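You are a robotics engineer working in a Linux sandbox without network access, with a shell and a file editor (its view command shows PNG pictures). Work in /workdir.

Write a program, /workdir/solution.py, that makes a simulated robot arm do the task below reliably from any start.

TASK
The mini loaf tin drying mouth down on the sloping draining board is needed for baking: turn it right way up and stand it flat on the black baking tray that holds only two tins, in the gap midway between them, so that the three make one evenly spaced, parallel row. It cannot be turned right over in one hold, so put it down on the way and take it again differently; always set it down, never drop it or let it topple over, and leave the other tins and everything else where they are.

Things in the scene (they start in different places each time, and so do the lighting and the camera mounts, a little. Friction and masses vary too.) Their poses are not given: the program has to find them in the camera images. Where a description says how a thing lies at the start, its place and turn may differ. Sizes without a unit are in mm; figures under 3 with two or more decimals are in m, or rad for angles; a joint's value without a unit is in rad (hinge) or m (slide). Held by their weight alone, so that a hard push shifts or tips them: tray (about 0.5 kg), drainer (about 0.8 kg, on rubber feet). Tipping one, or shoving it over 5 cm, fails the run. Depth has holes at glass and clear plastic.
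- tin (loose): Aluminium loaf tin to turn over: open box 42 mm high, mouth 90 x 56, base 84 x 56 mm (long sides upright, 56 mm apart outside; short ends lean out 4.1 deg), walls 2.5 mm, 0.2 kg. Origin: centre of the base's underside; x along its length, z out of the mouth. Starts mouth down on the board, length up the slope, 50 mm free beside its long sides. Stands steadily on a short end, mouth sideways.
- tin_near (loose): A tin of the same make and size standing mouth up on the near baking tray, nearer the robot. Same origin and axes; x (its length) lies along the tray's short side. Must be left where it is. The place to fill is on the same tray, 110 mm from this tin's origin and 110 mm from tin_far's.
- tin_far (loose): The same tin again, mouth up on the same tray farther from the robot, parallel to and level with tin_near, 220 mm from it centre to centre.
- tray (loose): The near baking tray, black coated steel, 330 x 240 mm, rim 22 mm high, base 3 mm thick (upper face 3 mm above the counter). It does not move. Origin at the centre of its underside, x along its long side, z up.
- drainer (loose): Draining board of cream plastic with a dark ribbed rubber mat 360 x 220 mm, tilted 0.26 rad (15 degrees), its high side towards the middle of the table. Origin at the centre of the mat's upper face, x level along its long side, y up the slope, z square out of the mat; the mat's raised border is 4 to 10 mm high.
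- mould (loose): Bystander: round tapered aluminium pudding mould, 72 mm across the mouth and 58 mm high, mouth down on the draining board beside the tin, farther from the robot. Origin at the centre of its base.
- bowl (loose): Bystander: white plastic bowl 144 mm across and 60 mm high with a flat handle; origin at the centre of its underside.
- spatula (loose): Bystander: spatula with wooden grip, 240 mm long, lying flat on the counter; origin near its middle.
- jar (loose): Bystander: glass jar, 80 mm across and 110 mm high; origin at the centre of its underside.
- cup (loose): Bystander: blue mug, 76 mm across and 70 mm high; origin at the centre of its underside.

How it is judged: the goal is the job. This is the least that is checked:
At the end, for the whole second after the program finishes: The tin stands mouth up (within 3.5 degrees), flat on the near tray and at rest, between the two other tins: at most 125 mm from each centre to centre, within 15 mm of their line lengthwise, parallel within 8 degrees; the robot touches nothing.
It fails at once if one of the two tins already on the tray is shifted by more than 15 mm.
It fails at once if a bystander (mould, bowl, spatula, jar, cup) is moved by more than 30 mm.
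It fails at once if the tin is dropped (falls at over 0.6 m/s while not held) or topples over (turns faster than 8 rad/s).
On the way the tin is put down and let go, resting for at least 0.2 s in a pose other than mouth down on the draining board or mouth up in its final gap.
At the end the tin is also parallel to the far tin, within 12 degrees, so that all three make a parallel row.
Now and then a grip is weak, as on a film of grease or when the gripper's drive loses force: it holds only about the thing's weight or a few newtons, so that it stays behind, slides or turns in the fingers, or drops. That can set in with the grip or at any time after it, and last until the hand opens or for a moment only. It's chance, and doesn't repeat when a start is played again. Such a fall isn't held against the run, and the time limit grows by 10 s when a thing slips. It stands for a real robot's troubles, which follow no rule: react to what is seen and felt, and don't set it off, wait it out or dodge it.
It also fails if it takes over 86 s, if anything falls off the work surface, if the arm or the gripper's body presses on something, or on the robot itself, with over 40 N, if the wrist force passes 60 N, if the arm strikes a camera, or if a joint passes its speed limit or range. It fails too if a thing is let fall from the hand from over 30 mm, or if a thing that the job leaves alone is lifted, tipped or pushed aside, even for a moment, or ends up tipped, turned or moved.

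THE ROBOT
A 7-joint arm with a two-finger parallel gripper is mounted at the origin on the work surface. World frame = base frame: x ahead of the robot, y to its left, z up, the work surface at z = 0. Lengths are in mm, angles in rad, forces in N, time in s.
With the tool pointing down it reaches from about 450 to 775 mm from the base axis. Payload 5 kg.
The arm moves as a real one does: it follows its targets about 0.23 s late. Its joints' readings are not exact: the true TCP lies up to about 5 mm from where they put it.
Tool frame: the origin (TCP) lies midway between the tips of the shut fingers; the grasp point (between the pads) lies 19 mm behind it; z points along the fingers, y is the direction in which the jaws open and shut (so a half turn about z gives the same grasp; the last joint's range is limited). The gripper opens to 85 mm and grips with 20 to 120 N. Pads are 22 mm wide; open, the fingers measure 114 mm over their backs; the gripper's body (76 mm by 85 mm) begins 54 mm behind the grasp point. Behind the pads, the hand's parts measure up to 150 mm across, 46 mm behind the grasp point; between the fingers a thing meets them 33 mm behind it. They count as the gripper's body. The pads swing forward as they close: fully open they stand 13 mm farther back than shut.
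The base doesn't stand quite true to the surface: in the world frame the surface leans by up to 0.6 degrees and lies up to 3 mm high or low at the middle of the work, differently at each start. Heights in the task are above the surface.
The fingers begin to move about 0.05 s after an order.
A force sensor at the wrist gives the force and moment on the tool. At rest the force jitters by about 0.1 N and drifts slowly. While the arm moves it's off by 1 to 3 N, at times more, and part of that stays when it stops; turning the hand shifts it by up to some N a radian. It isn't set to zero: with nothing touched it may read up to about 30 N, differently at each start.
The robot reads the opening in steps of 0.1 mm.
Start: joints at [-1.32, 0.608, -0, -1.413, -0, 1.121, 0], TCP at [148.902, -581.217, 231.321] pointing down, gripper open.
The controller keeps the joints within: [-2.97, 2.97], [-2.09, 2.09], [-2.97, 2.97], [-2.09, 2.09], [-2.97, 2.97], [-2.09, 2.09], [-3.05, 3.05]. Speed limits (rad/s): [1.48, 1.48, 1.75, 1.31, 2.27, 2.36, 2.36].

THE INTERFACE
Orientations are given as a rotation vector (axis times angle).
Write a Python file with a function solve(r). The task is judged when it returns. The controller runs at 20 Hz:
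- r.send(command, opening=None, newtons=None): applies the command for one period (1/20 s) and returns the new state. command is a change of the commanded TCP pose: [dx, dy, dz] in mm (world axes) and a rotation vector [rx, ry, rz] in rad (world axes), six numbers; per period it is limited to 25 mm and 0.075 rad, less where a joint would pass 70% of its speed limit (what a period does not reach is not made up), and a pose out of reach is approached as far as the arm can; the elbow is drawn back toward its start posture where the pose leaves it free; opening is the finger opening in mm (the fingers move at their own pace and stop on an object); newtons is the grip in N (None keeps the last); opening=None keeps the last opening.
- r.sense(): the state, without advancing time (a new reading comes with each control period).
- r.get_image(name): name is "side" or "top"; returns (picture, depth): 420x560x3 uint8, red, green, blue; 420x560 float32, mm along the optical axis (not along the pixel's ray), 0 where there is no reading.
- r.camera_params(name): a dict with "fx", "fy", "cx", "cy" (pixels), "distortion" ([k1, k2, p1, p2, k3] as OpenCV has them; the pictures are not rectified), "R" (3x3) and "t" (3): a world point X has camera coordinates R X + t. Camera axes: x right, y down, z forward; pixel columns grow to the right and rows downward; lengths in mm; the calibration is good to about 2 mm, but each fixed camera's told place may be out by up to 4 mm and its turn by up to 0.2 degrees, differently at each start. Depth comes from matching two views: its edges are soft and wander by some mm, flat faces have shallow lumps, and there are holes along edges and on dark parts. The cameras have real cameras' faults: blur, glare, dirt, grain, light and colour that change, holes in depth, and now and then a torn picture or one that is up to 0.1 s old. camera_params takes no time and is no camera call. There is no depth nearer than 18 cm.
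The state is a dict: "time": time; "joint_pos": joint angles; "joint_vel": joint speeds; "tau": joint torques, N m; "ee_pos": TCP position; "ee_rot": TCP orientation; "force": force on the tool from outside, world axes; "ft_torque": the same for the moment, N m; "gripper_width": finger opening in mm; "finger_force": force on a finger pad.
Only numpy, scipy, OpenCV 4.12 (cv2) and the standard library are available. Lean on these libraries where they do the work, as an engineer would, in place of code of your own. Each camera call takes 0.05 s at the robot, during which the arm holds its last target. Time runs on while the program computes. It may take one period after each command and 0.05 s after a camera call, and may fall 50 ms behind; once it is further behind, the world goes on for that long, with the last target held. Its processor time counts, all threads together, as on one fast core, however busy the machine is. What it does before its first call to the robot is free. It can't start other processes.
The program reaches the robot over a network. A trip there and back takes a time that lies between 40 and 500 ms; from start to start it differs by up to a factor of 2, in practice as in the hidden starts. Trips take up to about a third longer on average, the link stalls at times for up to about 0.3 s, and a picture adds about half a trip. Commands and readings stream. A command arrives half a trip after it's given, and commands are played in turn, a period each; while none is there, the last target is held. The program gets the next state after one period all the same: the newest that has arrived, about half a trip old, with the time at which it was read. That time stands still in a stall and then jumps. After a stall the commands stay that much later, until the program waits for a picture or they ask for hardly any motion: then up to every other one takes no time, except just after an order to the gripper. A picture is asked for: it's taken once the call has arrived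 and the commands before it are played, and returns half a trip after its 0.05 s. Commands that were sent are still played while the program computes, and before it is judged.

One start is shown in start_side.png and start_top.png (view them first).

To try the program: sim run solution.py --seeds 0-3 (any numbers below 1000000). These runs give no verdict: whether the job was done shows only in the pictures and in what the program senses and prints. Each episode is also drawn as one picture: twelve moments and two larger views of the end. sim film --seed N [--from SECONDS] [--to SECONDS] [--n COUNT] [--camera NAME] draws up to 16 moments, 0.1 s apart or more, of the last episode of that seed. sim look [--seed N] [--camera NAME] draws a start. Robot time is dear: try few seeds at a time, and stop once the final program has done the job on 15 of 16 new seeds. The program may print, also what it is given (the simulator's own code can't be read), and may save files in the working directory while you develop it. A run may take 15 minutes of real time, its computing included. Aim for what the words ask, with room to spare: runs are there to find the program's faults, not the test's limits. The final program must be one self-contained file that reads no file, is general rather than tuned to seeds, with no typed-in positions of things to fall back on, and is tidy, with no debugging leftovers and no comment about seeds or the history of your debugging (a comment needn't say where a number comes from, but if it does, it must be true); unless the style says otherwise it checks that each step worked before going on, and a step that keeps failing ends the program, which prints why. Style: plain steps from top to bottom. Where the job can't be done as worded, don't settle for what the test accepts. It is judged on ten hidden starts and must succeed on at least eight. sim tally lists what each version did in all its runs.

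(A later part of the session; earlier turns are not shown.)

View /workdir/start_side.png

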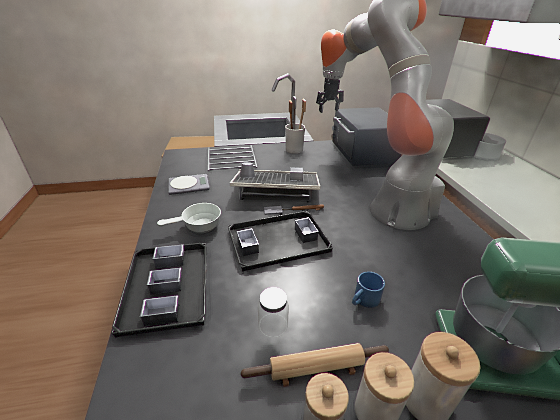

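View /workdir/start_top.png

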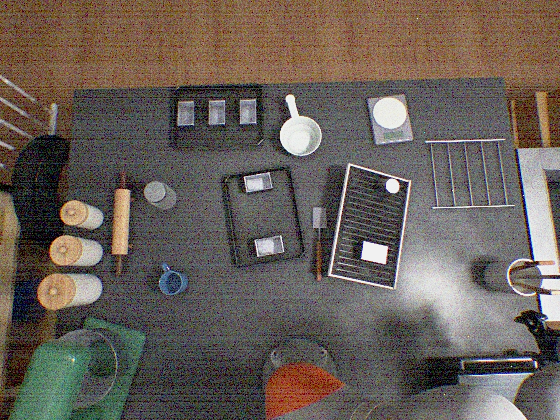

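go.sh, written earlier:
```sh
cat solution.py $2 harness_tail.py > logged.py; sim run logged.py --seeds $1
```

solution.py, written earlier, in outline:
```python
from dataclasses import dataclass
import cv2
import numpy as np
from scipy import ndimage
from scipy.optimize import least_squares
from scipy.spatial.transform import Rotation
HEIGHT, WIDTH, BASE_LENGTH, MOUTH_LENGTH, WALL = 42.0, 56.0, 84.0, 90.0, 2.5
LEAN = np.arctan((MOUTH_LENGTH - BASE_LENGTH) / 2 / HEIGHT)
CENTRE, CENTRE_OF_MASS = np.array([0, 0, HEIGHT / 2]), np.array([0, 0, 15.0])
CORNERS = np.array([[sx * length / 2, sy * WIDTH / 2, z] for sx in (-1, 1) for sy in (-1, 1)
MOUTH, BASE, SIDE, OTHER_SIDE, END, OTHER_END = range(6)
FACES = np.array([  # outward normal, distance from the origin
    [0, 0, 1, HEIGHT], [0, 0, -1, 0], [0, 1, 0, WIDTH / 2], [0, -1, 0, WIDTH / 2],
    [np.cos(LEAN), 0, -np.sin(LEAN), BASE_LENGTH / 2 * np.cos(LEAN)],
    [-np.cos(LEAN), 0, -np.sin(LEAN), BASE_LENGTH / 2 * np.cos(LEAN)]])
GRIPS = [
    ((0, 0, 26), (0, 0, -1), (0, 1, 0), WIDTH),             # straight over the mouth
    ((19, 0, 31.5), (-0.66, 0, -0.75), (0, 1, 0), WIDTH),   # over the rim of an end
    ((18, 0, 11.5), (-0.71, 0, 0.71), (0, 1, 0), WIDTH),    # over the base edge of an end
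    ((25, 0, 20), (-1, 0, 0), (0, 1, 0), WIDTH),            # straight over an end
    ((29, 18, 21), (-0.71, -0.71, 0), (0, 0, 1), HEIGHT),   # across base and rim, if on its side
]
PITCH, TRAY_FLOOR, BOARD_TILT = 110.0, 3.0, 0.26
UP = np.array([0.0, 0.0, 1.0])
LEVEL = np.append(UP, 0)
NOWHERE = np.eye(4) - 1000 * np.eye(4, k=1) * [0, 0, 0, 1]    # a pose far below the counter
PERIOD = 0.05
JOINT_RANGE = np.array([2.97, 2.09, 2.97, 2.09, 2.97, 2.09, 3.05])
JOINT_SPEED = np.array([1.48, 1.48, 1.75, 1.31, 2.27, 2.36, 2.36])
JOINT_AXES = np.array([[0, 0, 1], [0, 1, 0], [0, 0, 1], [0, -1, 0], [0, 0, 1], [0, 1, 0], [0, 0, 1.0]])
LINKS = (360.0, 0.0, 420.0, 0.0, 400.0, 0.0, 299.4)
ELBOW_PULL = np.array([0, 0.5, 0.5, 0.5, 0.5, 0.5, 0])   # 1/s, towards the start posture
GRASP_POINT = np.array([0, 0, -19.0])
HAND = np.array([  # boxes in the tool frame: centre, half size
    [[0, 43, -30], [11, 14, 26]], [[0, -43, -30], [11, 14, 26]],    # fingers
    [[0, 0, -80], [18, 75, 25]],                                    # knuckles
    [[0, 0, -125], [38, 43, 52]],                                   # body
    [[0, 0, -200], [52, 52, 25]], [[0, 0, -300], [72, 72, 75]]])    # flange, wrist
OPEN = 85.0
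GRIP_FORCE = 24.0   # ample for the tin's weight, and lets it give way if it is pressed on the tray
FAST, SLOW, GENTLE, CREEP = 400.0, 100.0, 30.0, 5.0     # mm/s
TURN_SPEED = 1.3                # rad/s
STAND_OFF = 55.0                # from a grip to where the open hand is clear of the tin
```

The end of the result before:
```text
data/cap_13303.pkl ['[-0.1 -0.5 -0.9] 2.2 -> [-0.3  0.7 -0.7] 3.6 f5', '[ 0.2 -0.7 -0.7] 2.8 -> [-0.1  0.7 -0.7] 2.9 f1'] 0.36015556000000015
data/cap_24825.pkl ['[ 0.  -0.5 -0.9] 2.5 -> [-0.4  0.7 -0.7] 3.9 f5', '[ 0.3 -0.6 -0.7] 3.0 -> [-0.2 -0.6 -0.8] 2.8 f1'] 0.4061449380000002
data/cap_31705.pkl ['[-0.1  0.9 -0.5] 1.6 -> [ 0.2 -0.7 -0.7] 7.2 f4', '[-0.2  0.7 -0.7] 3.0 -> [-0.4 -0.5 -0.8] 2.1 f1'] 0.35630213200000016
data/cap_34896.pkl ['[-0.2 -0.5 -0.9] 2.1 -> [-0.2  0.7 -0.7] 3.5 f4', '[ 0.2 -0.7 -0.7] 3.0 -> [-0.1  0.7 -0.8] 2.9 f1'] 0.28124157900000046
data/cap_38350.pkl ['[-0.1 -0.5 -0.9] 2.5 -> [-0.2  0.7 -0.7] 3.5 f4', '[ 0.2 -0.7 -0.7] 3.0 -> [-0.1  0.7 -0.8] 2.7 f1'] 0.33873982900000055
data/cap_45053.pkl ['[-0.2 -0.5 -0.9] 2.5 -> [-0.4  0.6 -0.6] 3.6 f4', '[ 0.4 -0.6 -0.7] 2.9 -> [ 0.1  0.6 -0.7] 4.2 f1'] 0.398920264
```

```bash
cd /workdir; time sh go.sh 1-4 | grep -v -e peaks.\\[ -e DBG.board
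```

```text
seed 1: ran (42.9 s, 0.5 s of it while the program computed)
  peaks (forces smoothed over 0.04 s; joint_speed as a share of its limit): {'wrist_N': 23.4, 'joint_speed': 0.64}
  printed:
    log 45053
    DBG side shift [array([-2.4,  9.4,  9.9]), array([-1. ,  8.4,  8.9])]
    DBG tin [ 417. -164.  110.] gap [492. 298.   8.] [-0.98  0.21  0.01]
    DBG row [ -75.6 -462.2  101.6] 11.5
    DBG in hand 13.0 0.23 [ 0.3  7.4 -1.5] 1.1 [0.5, 0.6]
    DBG touch True 17.0 -2.8
    DBG in hand 17.0 0.28 [-0.1  1.4 -0.4] -1.4 [0.51, 0.54]
    DBG at rest 19.9 0.2 [-0.9  2.6  0. ] 0.6 [1.0, 1.0]
    DBG row [ 10.4 -14.   41. ] 44.0
    DBG in hand 32.4 0.22 [-1.6  6.4 -3.9] -1.1 [0.52, 0.84]
    DBG touch True 37.6 -1.4
    DBG in hand 37.6 0.4 [1.9 2.  0.2] 1.3 [0.53, 0.78]
    DBG  again 0.4 [1.9 2.  0. ] 1.1
    DBG at rest 40.7 0.33 [-1.1 -2.8  0. ] 1.1 [0.72, 1.0]
    DBG row [ 0.8 -0.8 -0.7] 1.1
    Done: the tin stands mouth up in the row.
seed 2: ran (41.02 s, 0.38 s of it while the program computed)
  peaks (forces smoothed over 0.04 s; joint_speed as a share of its limit): {'wrist_N': 15.1, 'joint_speed': 0.61}
  printed:
    log 13303
    DBG side shift [array([-1.1, -3.2,  6.8]), array([-1.7, -1.6,  5.1])]
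    DBG tin [ 564. -320.  104.] gap [570. 211.   7.] [1.   0.09 0.01]
    DBG row [  -5.8 -531.7   96.3] 8.3
    DBG in hand 12.3 0.24 [ 7.7  3.6 -0.4] -0.7 [0.4, 0.61]
    DBG touch True 16.5 -1.9
    DBG in hand 16.5 0.27 [ 0.9  1.7 -1.6] -1.5 [0.44, 0.5]
    DBG at rest 19.1 0.21 [-1.6  0.5  0. ] 1.0 [0.99, 1.0]
    DBG row [  6.6 -17.6  40.6] 16.4
    DBG in hand 30.3 0.22 [ 0.5 -0.4  3.3] 1.6 [0.53, 0.67]
    DBG touch True 35.9 -2.4
    DBG in hand 35.9 0.45 [ 0.5  0.2 -1.4] 0.9 [0.46, 0.61]
    DBG  again 0.45 [ 0.6  0.2 -1.3] 1.1
    DBG at rest 38.8 0.3 [0.2 0.3 0. ] -0.1 [0.84, 1.0]
    DBG row [ 0.8  0.5 -1.2] 0.1
    Done: the tin stands mouth up in the row.
seed 3: ran (41.83 s, 0.52 s of it while the program computed)
  peaks (forces smoothed over 0.04 s; joint_speed as a share of its limit): {'wrist_N': 18.06, 'joint_speed': 0.62}
  printed:
    log 38350
    DBG side shift [array([ 0.4, -2.4, -2.5]), array([ 1.8, -1. , -3.4])]
    DBG tin [ 407. -282.  101.] gap [551. 147.   2.] [0.98 0.18 0.01]
    DBG row [-143.7 -429.1   99. ] 19.5
    DBG in hand 12.7 0.28 [ 1.3 -0.4 -1.1] 1.6 [0.4, 0.62]
    DBG touch True 17.3 0.2
    DBG in hand 17.3 0.34 [ 0.5  2.1 -0.7] -1.1 [0.41, 0.51]
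    DBG  again 0.34 [ 0.7  1.7 -1. ] -0.6
    DBG at rest 20.2 0.25 [-2.4  0.7  0. ] -1.7 [1.0, 0.99]
    DBG row [  2.6 -18.   41.1] 2.6
    DBG in hand 31.4 0.23 [ 0.7 -2.7 -1.7] 1.3 [0.51, 0.66]
    DBG touch True 36.7 -0.5
    DBG in hand 36.7 0.44 [-0.1  0.3 -0.1] -0.1 [0.43, 0.6]
    DBG  again 0.44 [-0.1  0.6 -0.3] -0.6
    DBG at rest 39.7 0.36 [1.9 0.1 0. ] -0.8 [0.85, 1.0]
    DBG row [ 1.7  0.7 -0.9] 0.8
    Done: the tin stands mouth up in the row.
seed 4: ran (45.92 s, 0.57 s of it while the program computed)
  peaks (forces smoothed over 0.04 s; joint_speed as a share of its limit): {'wrist_N': 27.35, 'joint_speed': 0.61}
  printed:
    log 34896
    DBG side shift [array([-2.3,  4.6,  8.6]), array([-1.8,  3.3,  5.9])]
    DBG tin [ 478. -334.  111.] gap [528. 179.   5.] [ 0.99  0.16 -0.01]
    DBG row [ -49.3 -512.3  105.8] 31.7
    DBG in hand 13.9 0.27 [ 4.6 -0.5  2.6] 2.2 [0.39, 0.55]
    DBG touch True 18.5 -3.9
    DBG in hand 18.5 0.35 [-0.1  0.7 -1.4] 1.0 [0.39, 0.45]
    DBG  again 0.35 [-0.1  1.  -1.6] 0.7
    DBG at rest 21.9 0.25 [-0.6  0.7  0. ] -0.3 [0.97, 0.99]
    DBG row [  6.1 -18.   41.2] 9.2
    DBG in hand 34.2 0.24 [-0.6 -4.4  1.3] 3.2 [0.5, 0.62]
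    DBG touch True 39.9 -3.9
    DBG in hand 39.9 0.47 [ 1.7  0.9 -2.1] 2.2 [0.44, 0.56]
    DBG  again 0.47 [ 1.6  0.9 -2.2] 2.3
    DBG at rest 43.3 0.27 [-0.2 -0.7  0. ] -2.1 [0.79, 1.0]
    DBG row [ 1.4  0.3 -0.7] 2.1
    Done: the tin stands mouth up in the row.
seed 1 drawn, picture: /workdir/pics/film_13_1.png
seed 2 drawn, picture: /workdir/pics/film_13_2.png
seed 3 drawn, picture: /workdir/pics/film_13_3.png
seed 4 drawn, picture: /workdir/pics/film_13_4.png
4 run

real	2m2.378s
user	0m0.059s
sys	0m0.011s
```

View /workdir/pics/film_13_1.png

```bash
cd /workdir; cat > forces.py <<'E'
import sys,numpy as np,logs
np.set_printoptions(linewidth=250,precision=1,suppress=True)
for k in sys.argv[1:]:
    d=logs.load(k);S=d['states'];F=np.array([s['force'] for s in S]);f=np.linalg.norm(F-F[0],axis=1)
    print(k,end=': ');last=-9
    for i,s in enumerate(S):
        if f[i]>9 and f[i]==f[max(i-15,0):i+15].max() and s['time']>last+.7: print('t%.1f %s w%.0f z%.0f;'%(s['time'],F[i]-F[0],s['gripper_width'],s['ee_pos'][2]),end=' ');last=s['time']
    print()
E
python forces.py 45053 13303 38350 34896; time sh go.sh 5-10 | grep -v -e peaks.\\[ -e DBG.board -e side.shift
```

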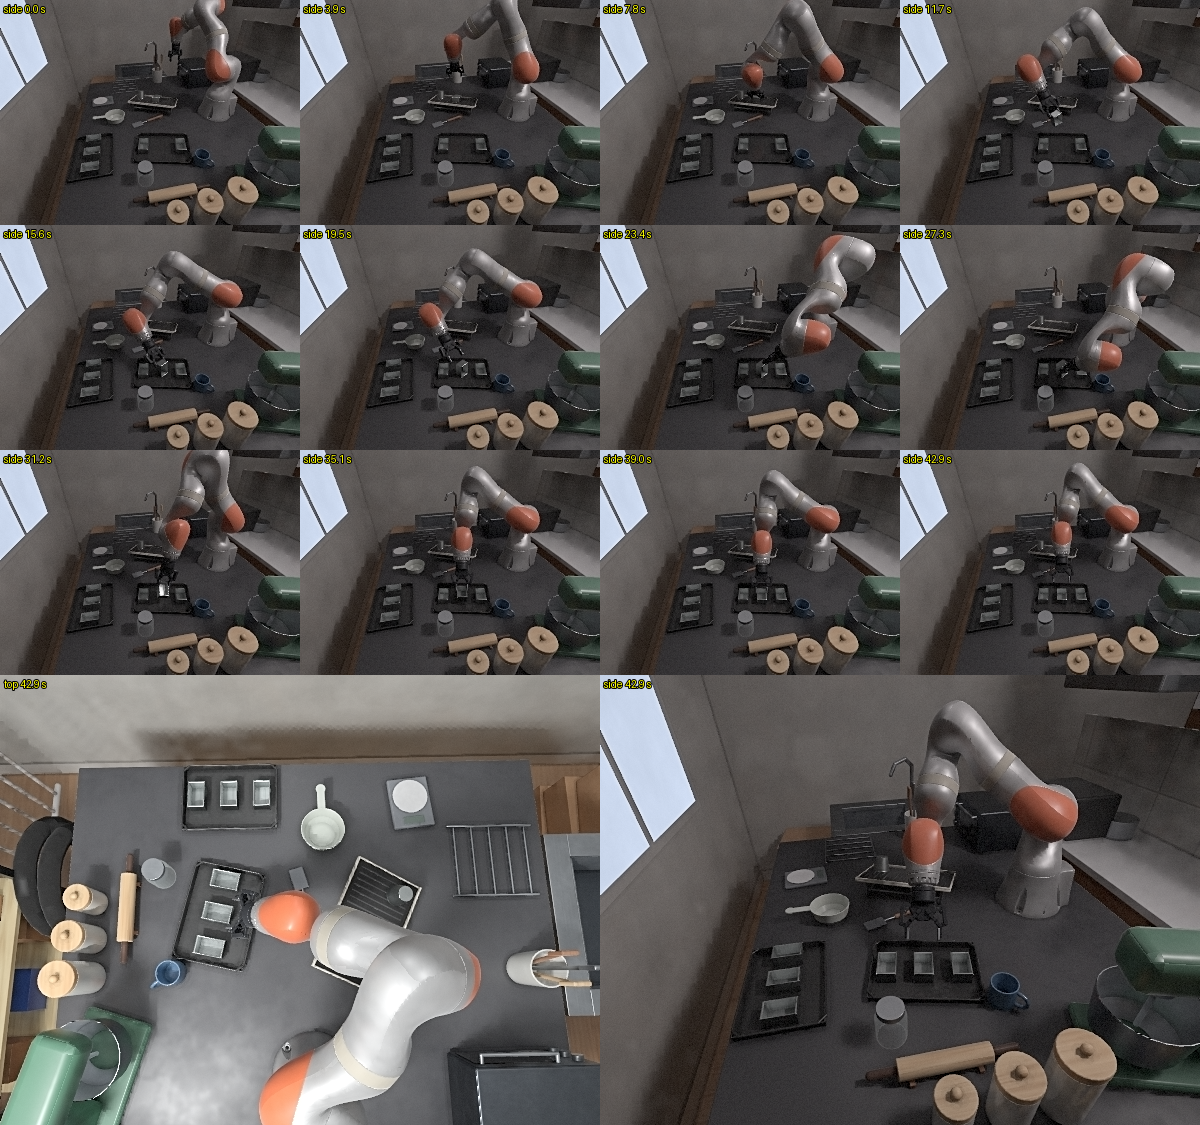

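```text
45053: t7.7 [ 0.8  3.6 13. ] w56 z87; 
13303: t7.0 [-3.8  2.1  9.8] w56 z81; 
38350: t7.6 [-3.5  3.5 12.6] w57 z78; 
34896: 
seed 5: ran (69.58 s, 1.27 s of it while the program computed)
  peaks (forces smoothed over 0.04 s; joint_speed as a share of its limit): {'wrist_N': 26.21, 'joint_speed': 0.6}
  printed:
    log 31705
    DBG tin [ 406. -215.   98.] gap [540. 177.   3.] [-0.82  0.57  0.  ]
    DBG row [-134.6 -391.9   94.8] 38.3
    DBG in hand 15.2 0.4 [0.5 3.2 0.7] -0.6 [0.4, 0.05]
    DBG  again 0.4 [0.5 3.3 0.7] -0.6
    DBG touch True 19.5 -3.9
    DBG in hand 19.5 0.46 [ 0.6 -1.  -3.8] -3.1 [0.44, 0.02]
    DBG  again 0.46 [ 0.6 -1.  -3.8] -3.1
    DBG at rest 22.6 0.25 [ 1.7 -1.3  0. ] -1.6 [0.98, 0.1]
    DBG row [-3.7 17.4 41.4] 51.4
    DBG in hand 33.8 0.35 [-0.2  3.2 -0.6] -5.0 [0.57, 0.05]
    DBG  again 0.33 [0.9 5.3 0. ] -11.7
    The tin has turned by 12 degrees in the fingers.
    DBG in hand 37.2 0.25 [ 2.8 -2.9 -3.1] 8.6 [0.25, 0.54]
    DBG  again 0.25 [ 2.8 -2.9 -3.1] 8.6
    The tin has turned by 9 degrees in the fingers.
    DBG touch True 41.7 -2.7
    DBG in hand 41.7 0.31 [ 2.3  1.6 -0.5] 1.0 [0.31, 0.5]
    DBG unsettled 0.8760892287056292 0.001442834139364537
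    DBG tipped True 10.0
    DBG in hand 45.6 0.3 [-0.9 -0.5 -0.1] 5.5 [0.32, 0.52]
    DBG unsettled 0.8747774554752782 0.0014515916002193958
    DBG at rest 49.8 0.19 [  2.9 -10.7   0. ] -0.6 [0.61, 0.95]
    DBG row [-1.8  9.2 41.4] 52.3
    DBG in hand 59.1 0.31 [-1.1  0.1 -2.9] -1.7 [0.61, 0.06]
    DBG touch True 64.3 -2.2
    DBG in hand 64.3 0.66 [-0.9  0.4 -1.6] -1.2 [0.4, 0.03]
    DBG  again 0.66 [-0.9  0.4 -1.6] -1.2
    DBG at rest 67.3 0.5 [0.5 1.4 0. ] -3.1 [0.72, 0.09]
    DBG row [-0.4  1.8 -0.7] 3.1
    Done: the tin stands mouth up in the row.
seed 6: ran (42.33 s, 0.55 s of it while the program computed)
  peaks (forces smoothed over 0.04 s; joint_speed as a share of its limit): {'wrist_N': 18.51, 'joint_speed': 0.61}
  printed:
    log 14133
    DBG tin [ 459. -183.  103.] gap [473. 285.   7.] [ 1.    0.05 -0.01]
    DBG row [ -13.8 -468.    95.5] 8.2
    DBG in hand 12.9 0.24 [ 0.5  1.3 -2.2] 0.3 [0.4, 0.57]
    DBG touch True 17.6 -0.0
    DBG in hand 17.6 0.3 [ 0.8  0.6 -0.6] 0.7 [0.41, 0.46]
    DBG at rest 20.4 0.17 [-1.7  3.4  0. ] 0.9 [0.99, 1.0]
    DBG row [ 10.4 -13.7  41.2] 29.1
    DBG in hand 32.3 0.2 [ 0.9 -1.6 -0.5] 2.3 [0.47, 0.68]
    DBG touch True 37.5 -1.1
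    DBG in hand 37.5 0.37 [ 0.8  0.7 -1.2] -0.8 [0.49, 0.66]
    DBG  again 0.37 [ 0.8  0.8 -1.1] -0.7
    DBG at rest 40.3 0.33 [ 0.6 -1.5  0. ] -0.3 [0.67, 1.0]
    DBG row [ 1.4 -0.7 -0.7] 0.3
    Done: the tin stands mouth up in the row.
seed 7: ran (46.26 s, 0.61 s of it while the program computed)
  peaks (forces smoothed over 0.04 s; joint_speed as a share of its limit): {'wrist_N': 29.24, 'joint_speed': 0.61}
  printed:
    log 32510
    DBG tin [ 538. -234.  101.] gap [540. 279.   3.] [0.97 0.22 0.01]
    DBG row [  -2.4 -513.4   98.2] 13.3
    DBG in hand 14.3 0.29 [ 5.3 -1.3 -0.8] 0.7 [0.31, 0.56]
    DBG touch True 19.2 -1.9
    DBG in hand 19.2 0.34 [ 0.8  0.7 -2.7] -2.1 [0.29, 0.46]
    DBG  again 0.34 [ 0.8  0.8 -2.8] -2.3
    DBG at rest 22.7 0.2 [-2.  1.  0.] 0.5 [0.93, 1.0]
    DBG row [  8.2 -17.   40.9] 15.0
    DBG in hand 34.6 0.21 [ 0.9 -6.5 -5.7] 3.8 [0.43, 0.67]
    DBG touch True 40.1 -1.8
    DBG in hand 40.1 0.41 [-0.6  0.5 -1.1] -0.1 [0.42, 0.59]
    DBG  again 0.41 [-0.6  0.5 -1.1] -0.1
    DBG at rest 43.6 0.3 [0.7 0.4 0. ] 0.1 [0.7, 1.0]
    DBG row [ 0.1  0.9 -1. ] 0.1
    Done: the tin stands mouth up in the row.
seed 8: ran (43.13 s, 0.47 s of it while the program computed)
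  peaks (forces smoothed over 0.04 s; joint_speed as a share of its limit): {'wrist_N': 28.76, 'joint_speed': 0.61}
  printed:
    log 1656
    DBG tin [ 415. -250.  104.] gap [510. 192.   3.] [-1.    0.04  0.  ]
    DBG row [ -95.7 -441.5  100.5] 0.7
    DBG in hand 13.3 0.23 [ 3.4 -0.5 -0.4] 0.8 [0.41, 0.57]
    DBG touch True 17.9 -0.0
    DBG in hand 17.9 0.32 [-0.8  0.2 -1. ] -0.9 [0.43, 0.46]
    DBG at rest 20.6 0.22 [-1.4  3.1  0. ] -1.1 [0.99, 1.0]
    DBG row [  4.9 -16.5  41.4] 21.8
    DBG in hand 32.7 0.2 [ 2.2 -0.5  0.3] -2.7 [0.53, 0.7]
    DBG touch True 38.0 -1.6
    DBG in hand 38.0 0.4 [-0.8  0.6 -2.7] -4.4 [0.51, 0.7]
    DBG  again 0.4 [-0.8  0.6 -2.7] -4.4
    DBG at rest 40.9 0.29 [ 0.4 -0.3  0. ] 1.2 [0.81, 1.0]
    DBG row [-0.4  0.4 -0.5] 1.2
    Done: the tin stands mouth up in the row.
seed 9: ran (3.46 s, 0.29 s of it while the program computed)
  peaks (forces smoothed over 0.04 s; joint_speed as a share of its limit): {'wrist_N': 0.03, 'joint_speed': 0.0}
  printed:
    log 42157
    DBG tin [ 375. -341.  110.] gap [496. 293.   5.] [-1.    0.08  0.  ]
    DBG row [-121.  -634.4  104.7] 12.0
    Stopped: the tin lies where no grip reaches it.
seed 10: ran (3.63 s, 0.31 s of it while the program computed)
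  peaks (forces smoothed over 0.04 s; joint_speed as a share of its limit): {'wrist_N': 0.03, 'joint_speed': 0.0}
  printed:
    log 4754
    DBG tin [ 419. -309.  100.] gap [522. 219.   0.] [-0.94  0.34  0.01]
    DBG row [-102.9 -528.7   99.8] 40.0
    Stopped: the tin lies where no grip reaches it.
seed 5 drawn, picture: /workdir/pics/film_19_5.png
seed 6 drawn, picture: /workdir/pics/film_19_6.png
seed 7 drawn, picture: /workdir/pics/film_19_7.png
seed 8 drawn, picture: /workdir/pics/film_19_8.png
6 run

real	3m10.589s
user	0m0.044s
sys	0m0.027s
```

```bash
cd /workdir; cat > replay.py <<'E'
import sys,pickle,logs,copy,numpy as np,solution as S
class Rep:
    def __init__(s,k): s.d=logs.load(k);s.i=s.j=0;s.s0=pickle.load(open('data/cap_24825.pkl','rb'))['state']
    def sense(s): return s.s0
    def camera_params(s,n): return s.d['p'][n]
    def get_image(s,n): s.j+=1; assert s.d['imgs'][s.j-1][0]==n; return s.d['imgs'][s.j-1][2]
    def send(s,*a,**k): s.i+=1; return s.d['states'][s.i-1]
E
cat > exp5.py <<'E'
from replay import *
from solution import *
S.print=lambda *a:None
np.set_printoptions(linewidth=250,precision=2,suppress=True)
for k in (42157,4754):
    r=Rep(k);arm=Arm(r);scene,tin=survey(arm,Camera(r,'top'),Camera(r,'side'))
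    point,direction,jaw,width=GRIPS[2]
    for m in ([1,1,1],[-1,1,1]):
      for sg in (1,-1):
        R=axes(np.multiply(direction,m),sg*np.array(jaw));hand=tin@pose(R,np.multiply(point,m)-R@GRASP_POINT)
        legs=way_with_empty_hand(scene,arm,backed_off(hand),tin)+[(hand,FAST)]
        print(hand[:3,2],has_room(scene,hand),has_room(scene,backed_off(hand)),[arm.speed_share(sample_path(arm.hand,legs,lw,1)) for lw in (0,1)],[np.linalg.norm(apply(h,np.array([0,0,-299.4]))-[0,0,360]).round() for h,_ in legs],legs[1][0][2,3])
        for h in (hand,backed_off(hand)):
            local=apply(np.linalg.inv(h),scene.points);print('   ',[scene.points[(abs(local-c)<hf+2).all(1)][:3].tolist() for c,hf in HAND])
E
OMP_NUM_THREADS=1 python exp5.py
cat > exp6.py <<'E'
from replay import *
import glob
S.print=lambda *a:None
looks=[];orig=S.look_in_hand
def hook(scene,arm,expected):
    hand=arm.hand;out=orig(scene,arm,expected)
    g=S.apply(hand,S.GRASP_POINT);a=copy.copy(arm);a.hand=hand
    looks.append((key,arm.state['time'],hand,expected,S.patches_around(scene,a,(S.apply(expected,S.CENTRE)+g)/2,90.)));return out
S.look_in_hand=hook
for key in (45053,13303,38350,34896,31705,14133,32510,1656):
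    try: S.solve(Rep(key))
    except Exception as e: print(key,repr(e))
pickle.dump(looks,open('data/looks.pkl','wb'));print(len(looks))
E
OMP_NUM_THREADS=1 python exp6.py
```

```text
[ 0.08 -0.5  -0.86] True True [inf, inf] [np.float64(625.0), np.float64(385.0), np.float64(380.0), np.float64(395.0)] 171.9552656123432
    [[], [], [], [], [], []]
    [[], [], [], [], [], []]
[ 0.08 -0.5  -0.86] True True [inf, inf] [np.float64(625.0), np.float64(385.0), np.float64(380.0), np.float64(395.0)] 171.9552656123432
    [[], [], [], [], [], []]
    [[], [], [], [], [], []]
[-0.1   0.86 -0.51] False False [np.float64(0.6911672660657828), inf] [np.float64(625.0), np.float64(764.0), np.float64(768.0), np.float64(730.0)] 152.42672011587922
    [[], [], [], [], [], [[347.5480731676274, -630.3912474290206, 231.85301756583317], [347.2300037096196, -630.8780638352706, 239.62486815177067], [346.990011567896, -633.5760618821456, 243.95409178458317]]]
    [[], [], [], [], [], [[347.5480731676274, -630.3912474290206, 231.85301756583317], [347.2300037096196, -630.8780638352706, 239.62486815177067], [346.990011567896, -633.5760618821456, 243.95409178458317]]]
[-0.1   0.86 -0.51] False False [np.float64(0.6916412425831376), np.float64(0.6916412425831376)] [np.float64(625.0), np.float64(764.0), np.float64(768.0), np.float64(730.0)] 152.42672011587922
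    [[], [], [], [], [], [[347.5480731676274, -630.3912474290206, 231.85301756583317], [347.2300037096196, -630.8780638352706, 239.62486815177067], [346.990011567896, -633.5760618821456, 243.95409178458317]]]
    [[], [], [], [], [], [[347.5480731676274, -630.3912474290206, 231.85301756583317], [347.2300037096196, -630.8780638352706, 239.62486815177067], [346.990011567896, -633.5760618821456, 243.95409178458317]]]
[ 0.2  -0.46 -0.87] True True [inf, inf] [np.float64(625.0), np.float64(378.0), np.float64(374.0), np.float64(393.0)] 163.4021759392988
    [[], [], [], [], [], []]
    [[], [], [], [], [], []]
[ 0.2  -0.46 -0.87] True True [inf, inf] [np.float64(625.0), np.float64(378.0), np.float64(374.0), np.float64(393.0)] 163.4021759392988
    [[], [], [], [], [], []]
    [[], [], [], [], [], []]
[-0.28  0.82 -0.5 ] True True [inf, inf] [np.float64(625.0), np.float64(796.0), np.float64(800.0), np.float64(761.0)] 142.53922688333517
    [[], [], [], [], [], []]
    [[], [], [], [], [], []]
[-0.28  0.82 -0.5 ] True True [inf, inf] [np.float64(625.0), np.float64(796.0), np.float64(800.0), np.float64(761.0)] 142.53922688333517
    [[], [], [], [], [], []]
    [[], [], [], [], [], []]
36
```

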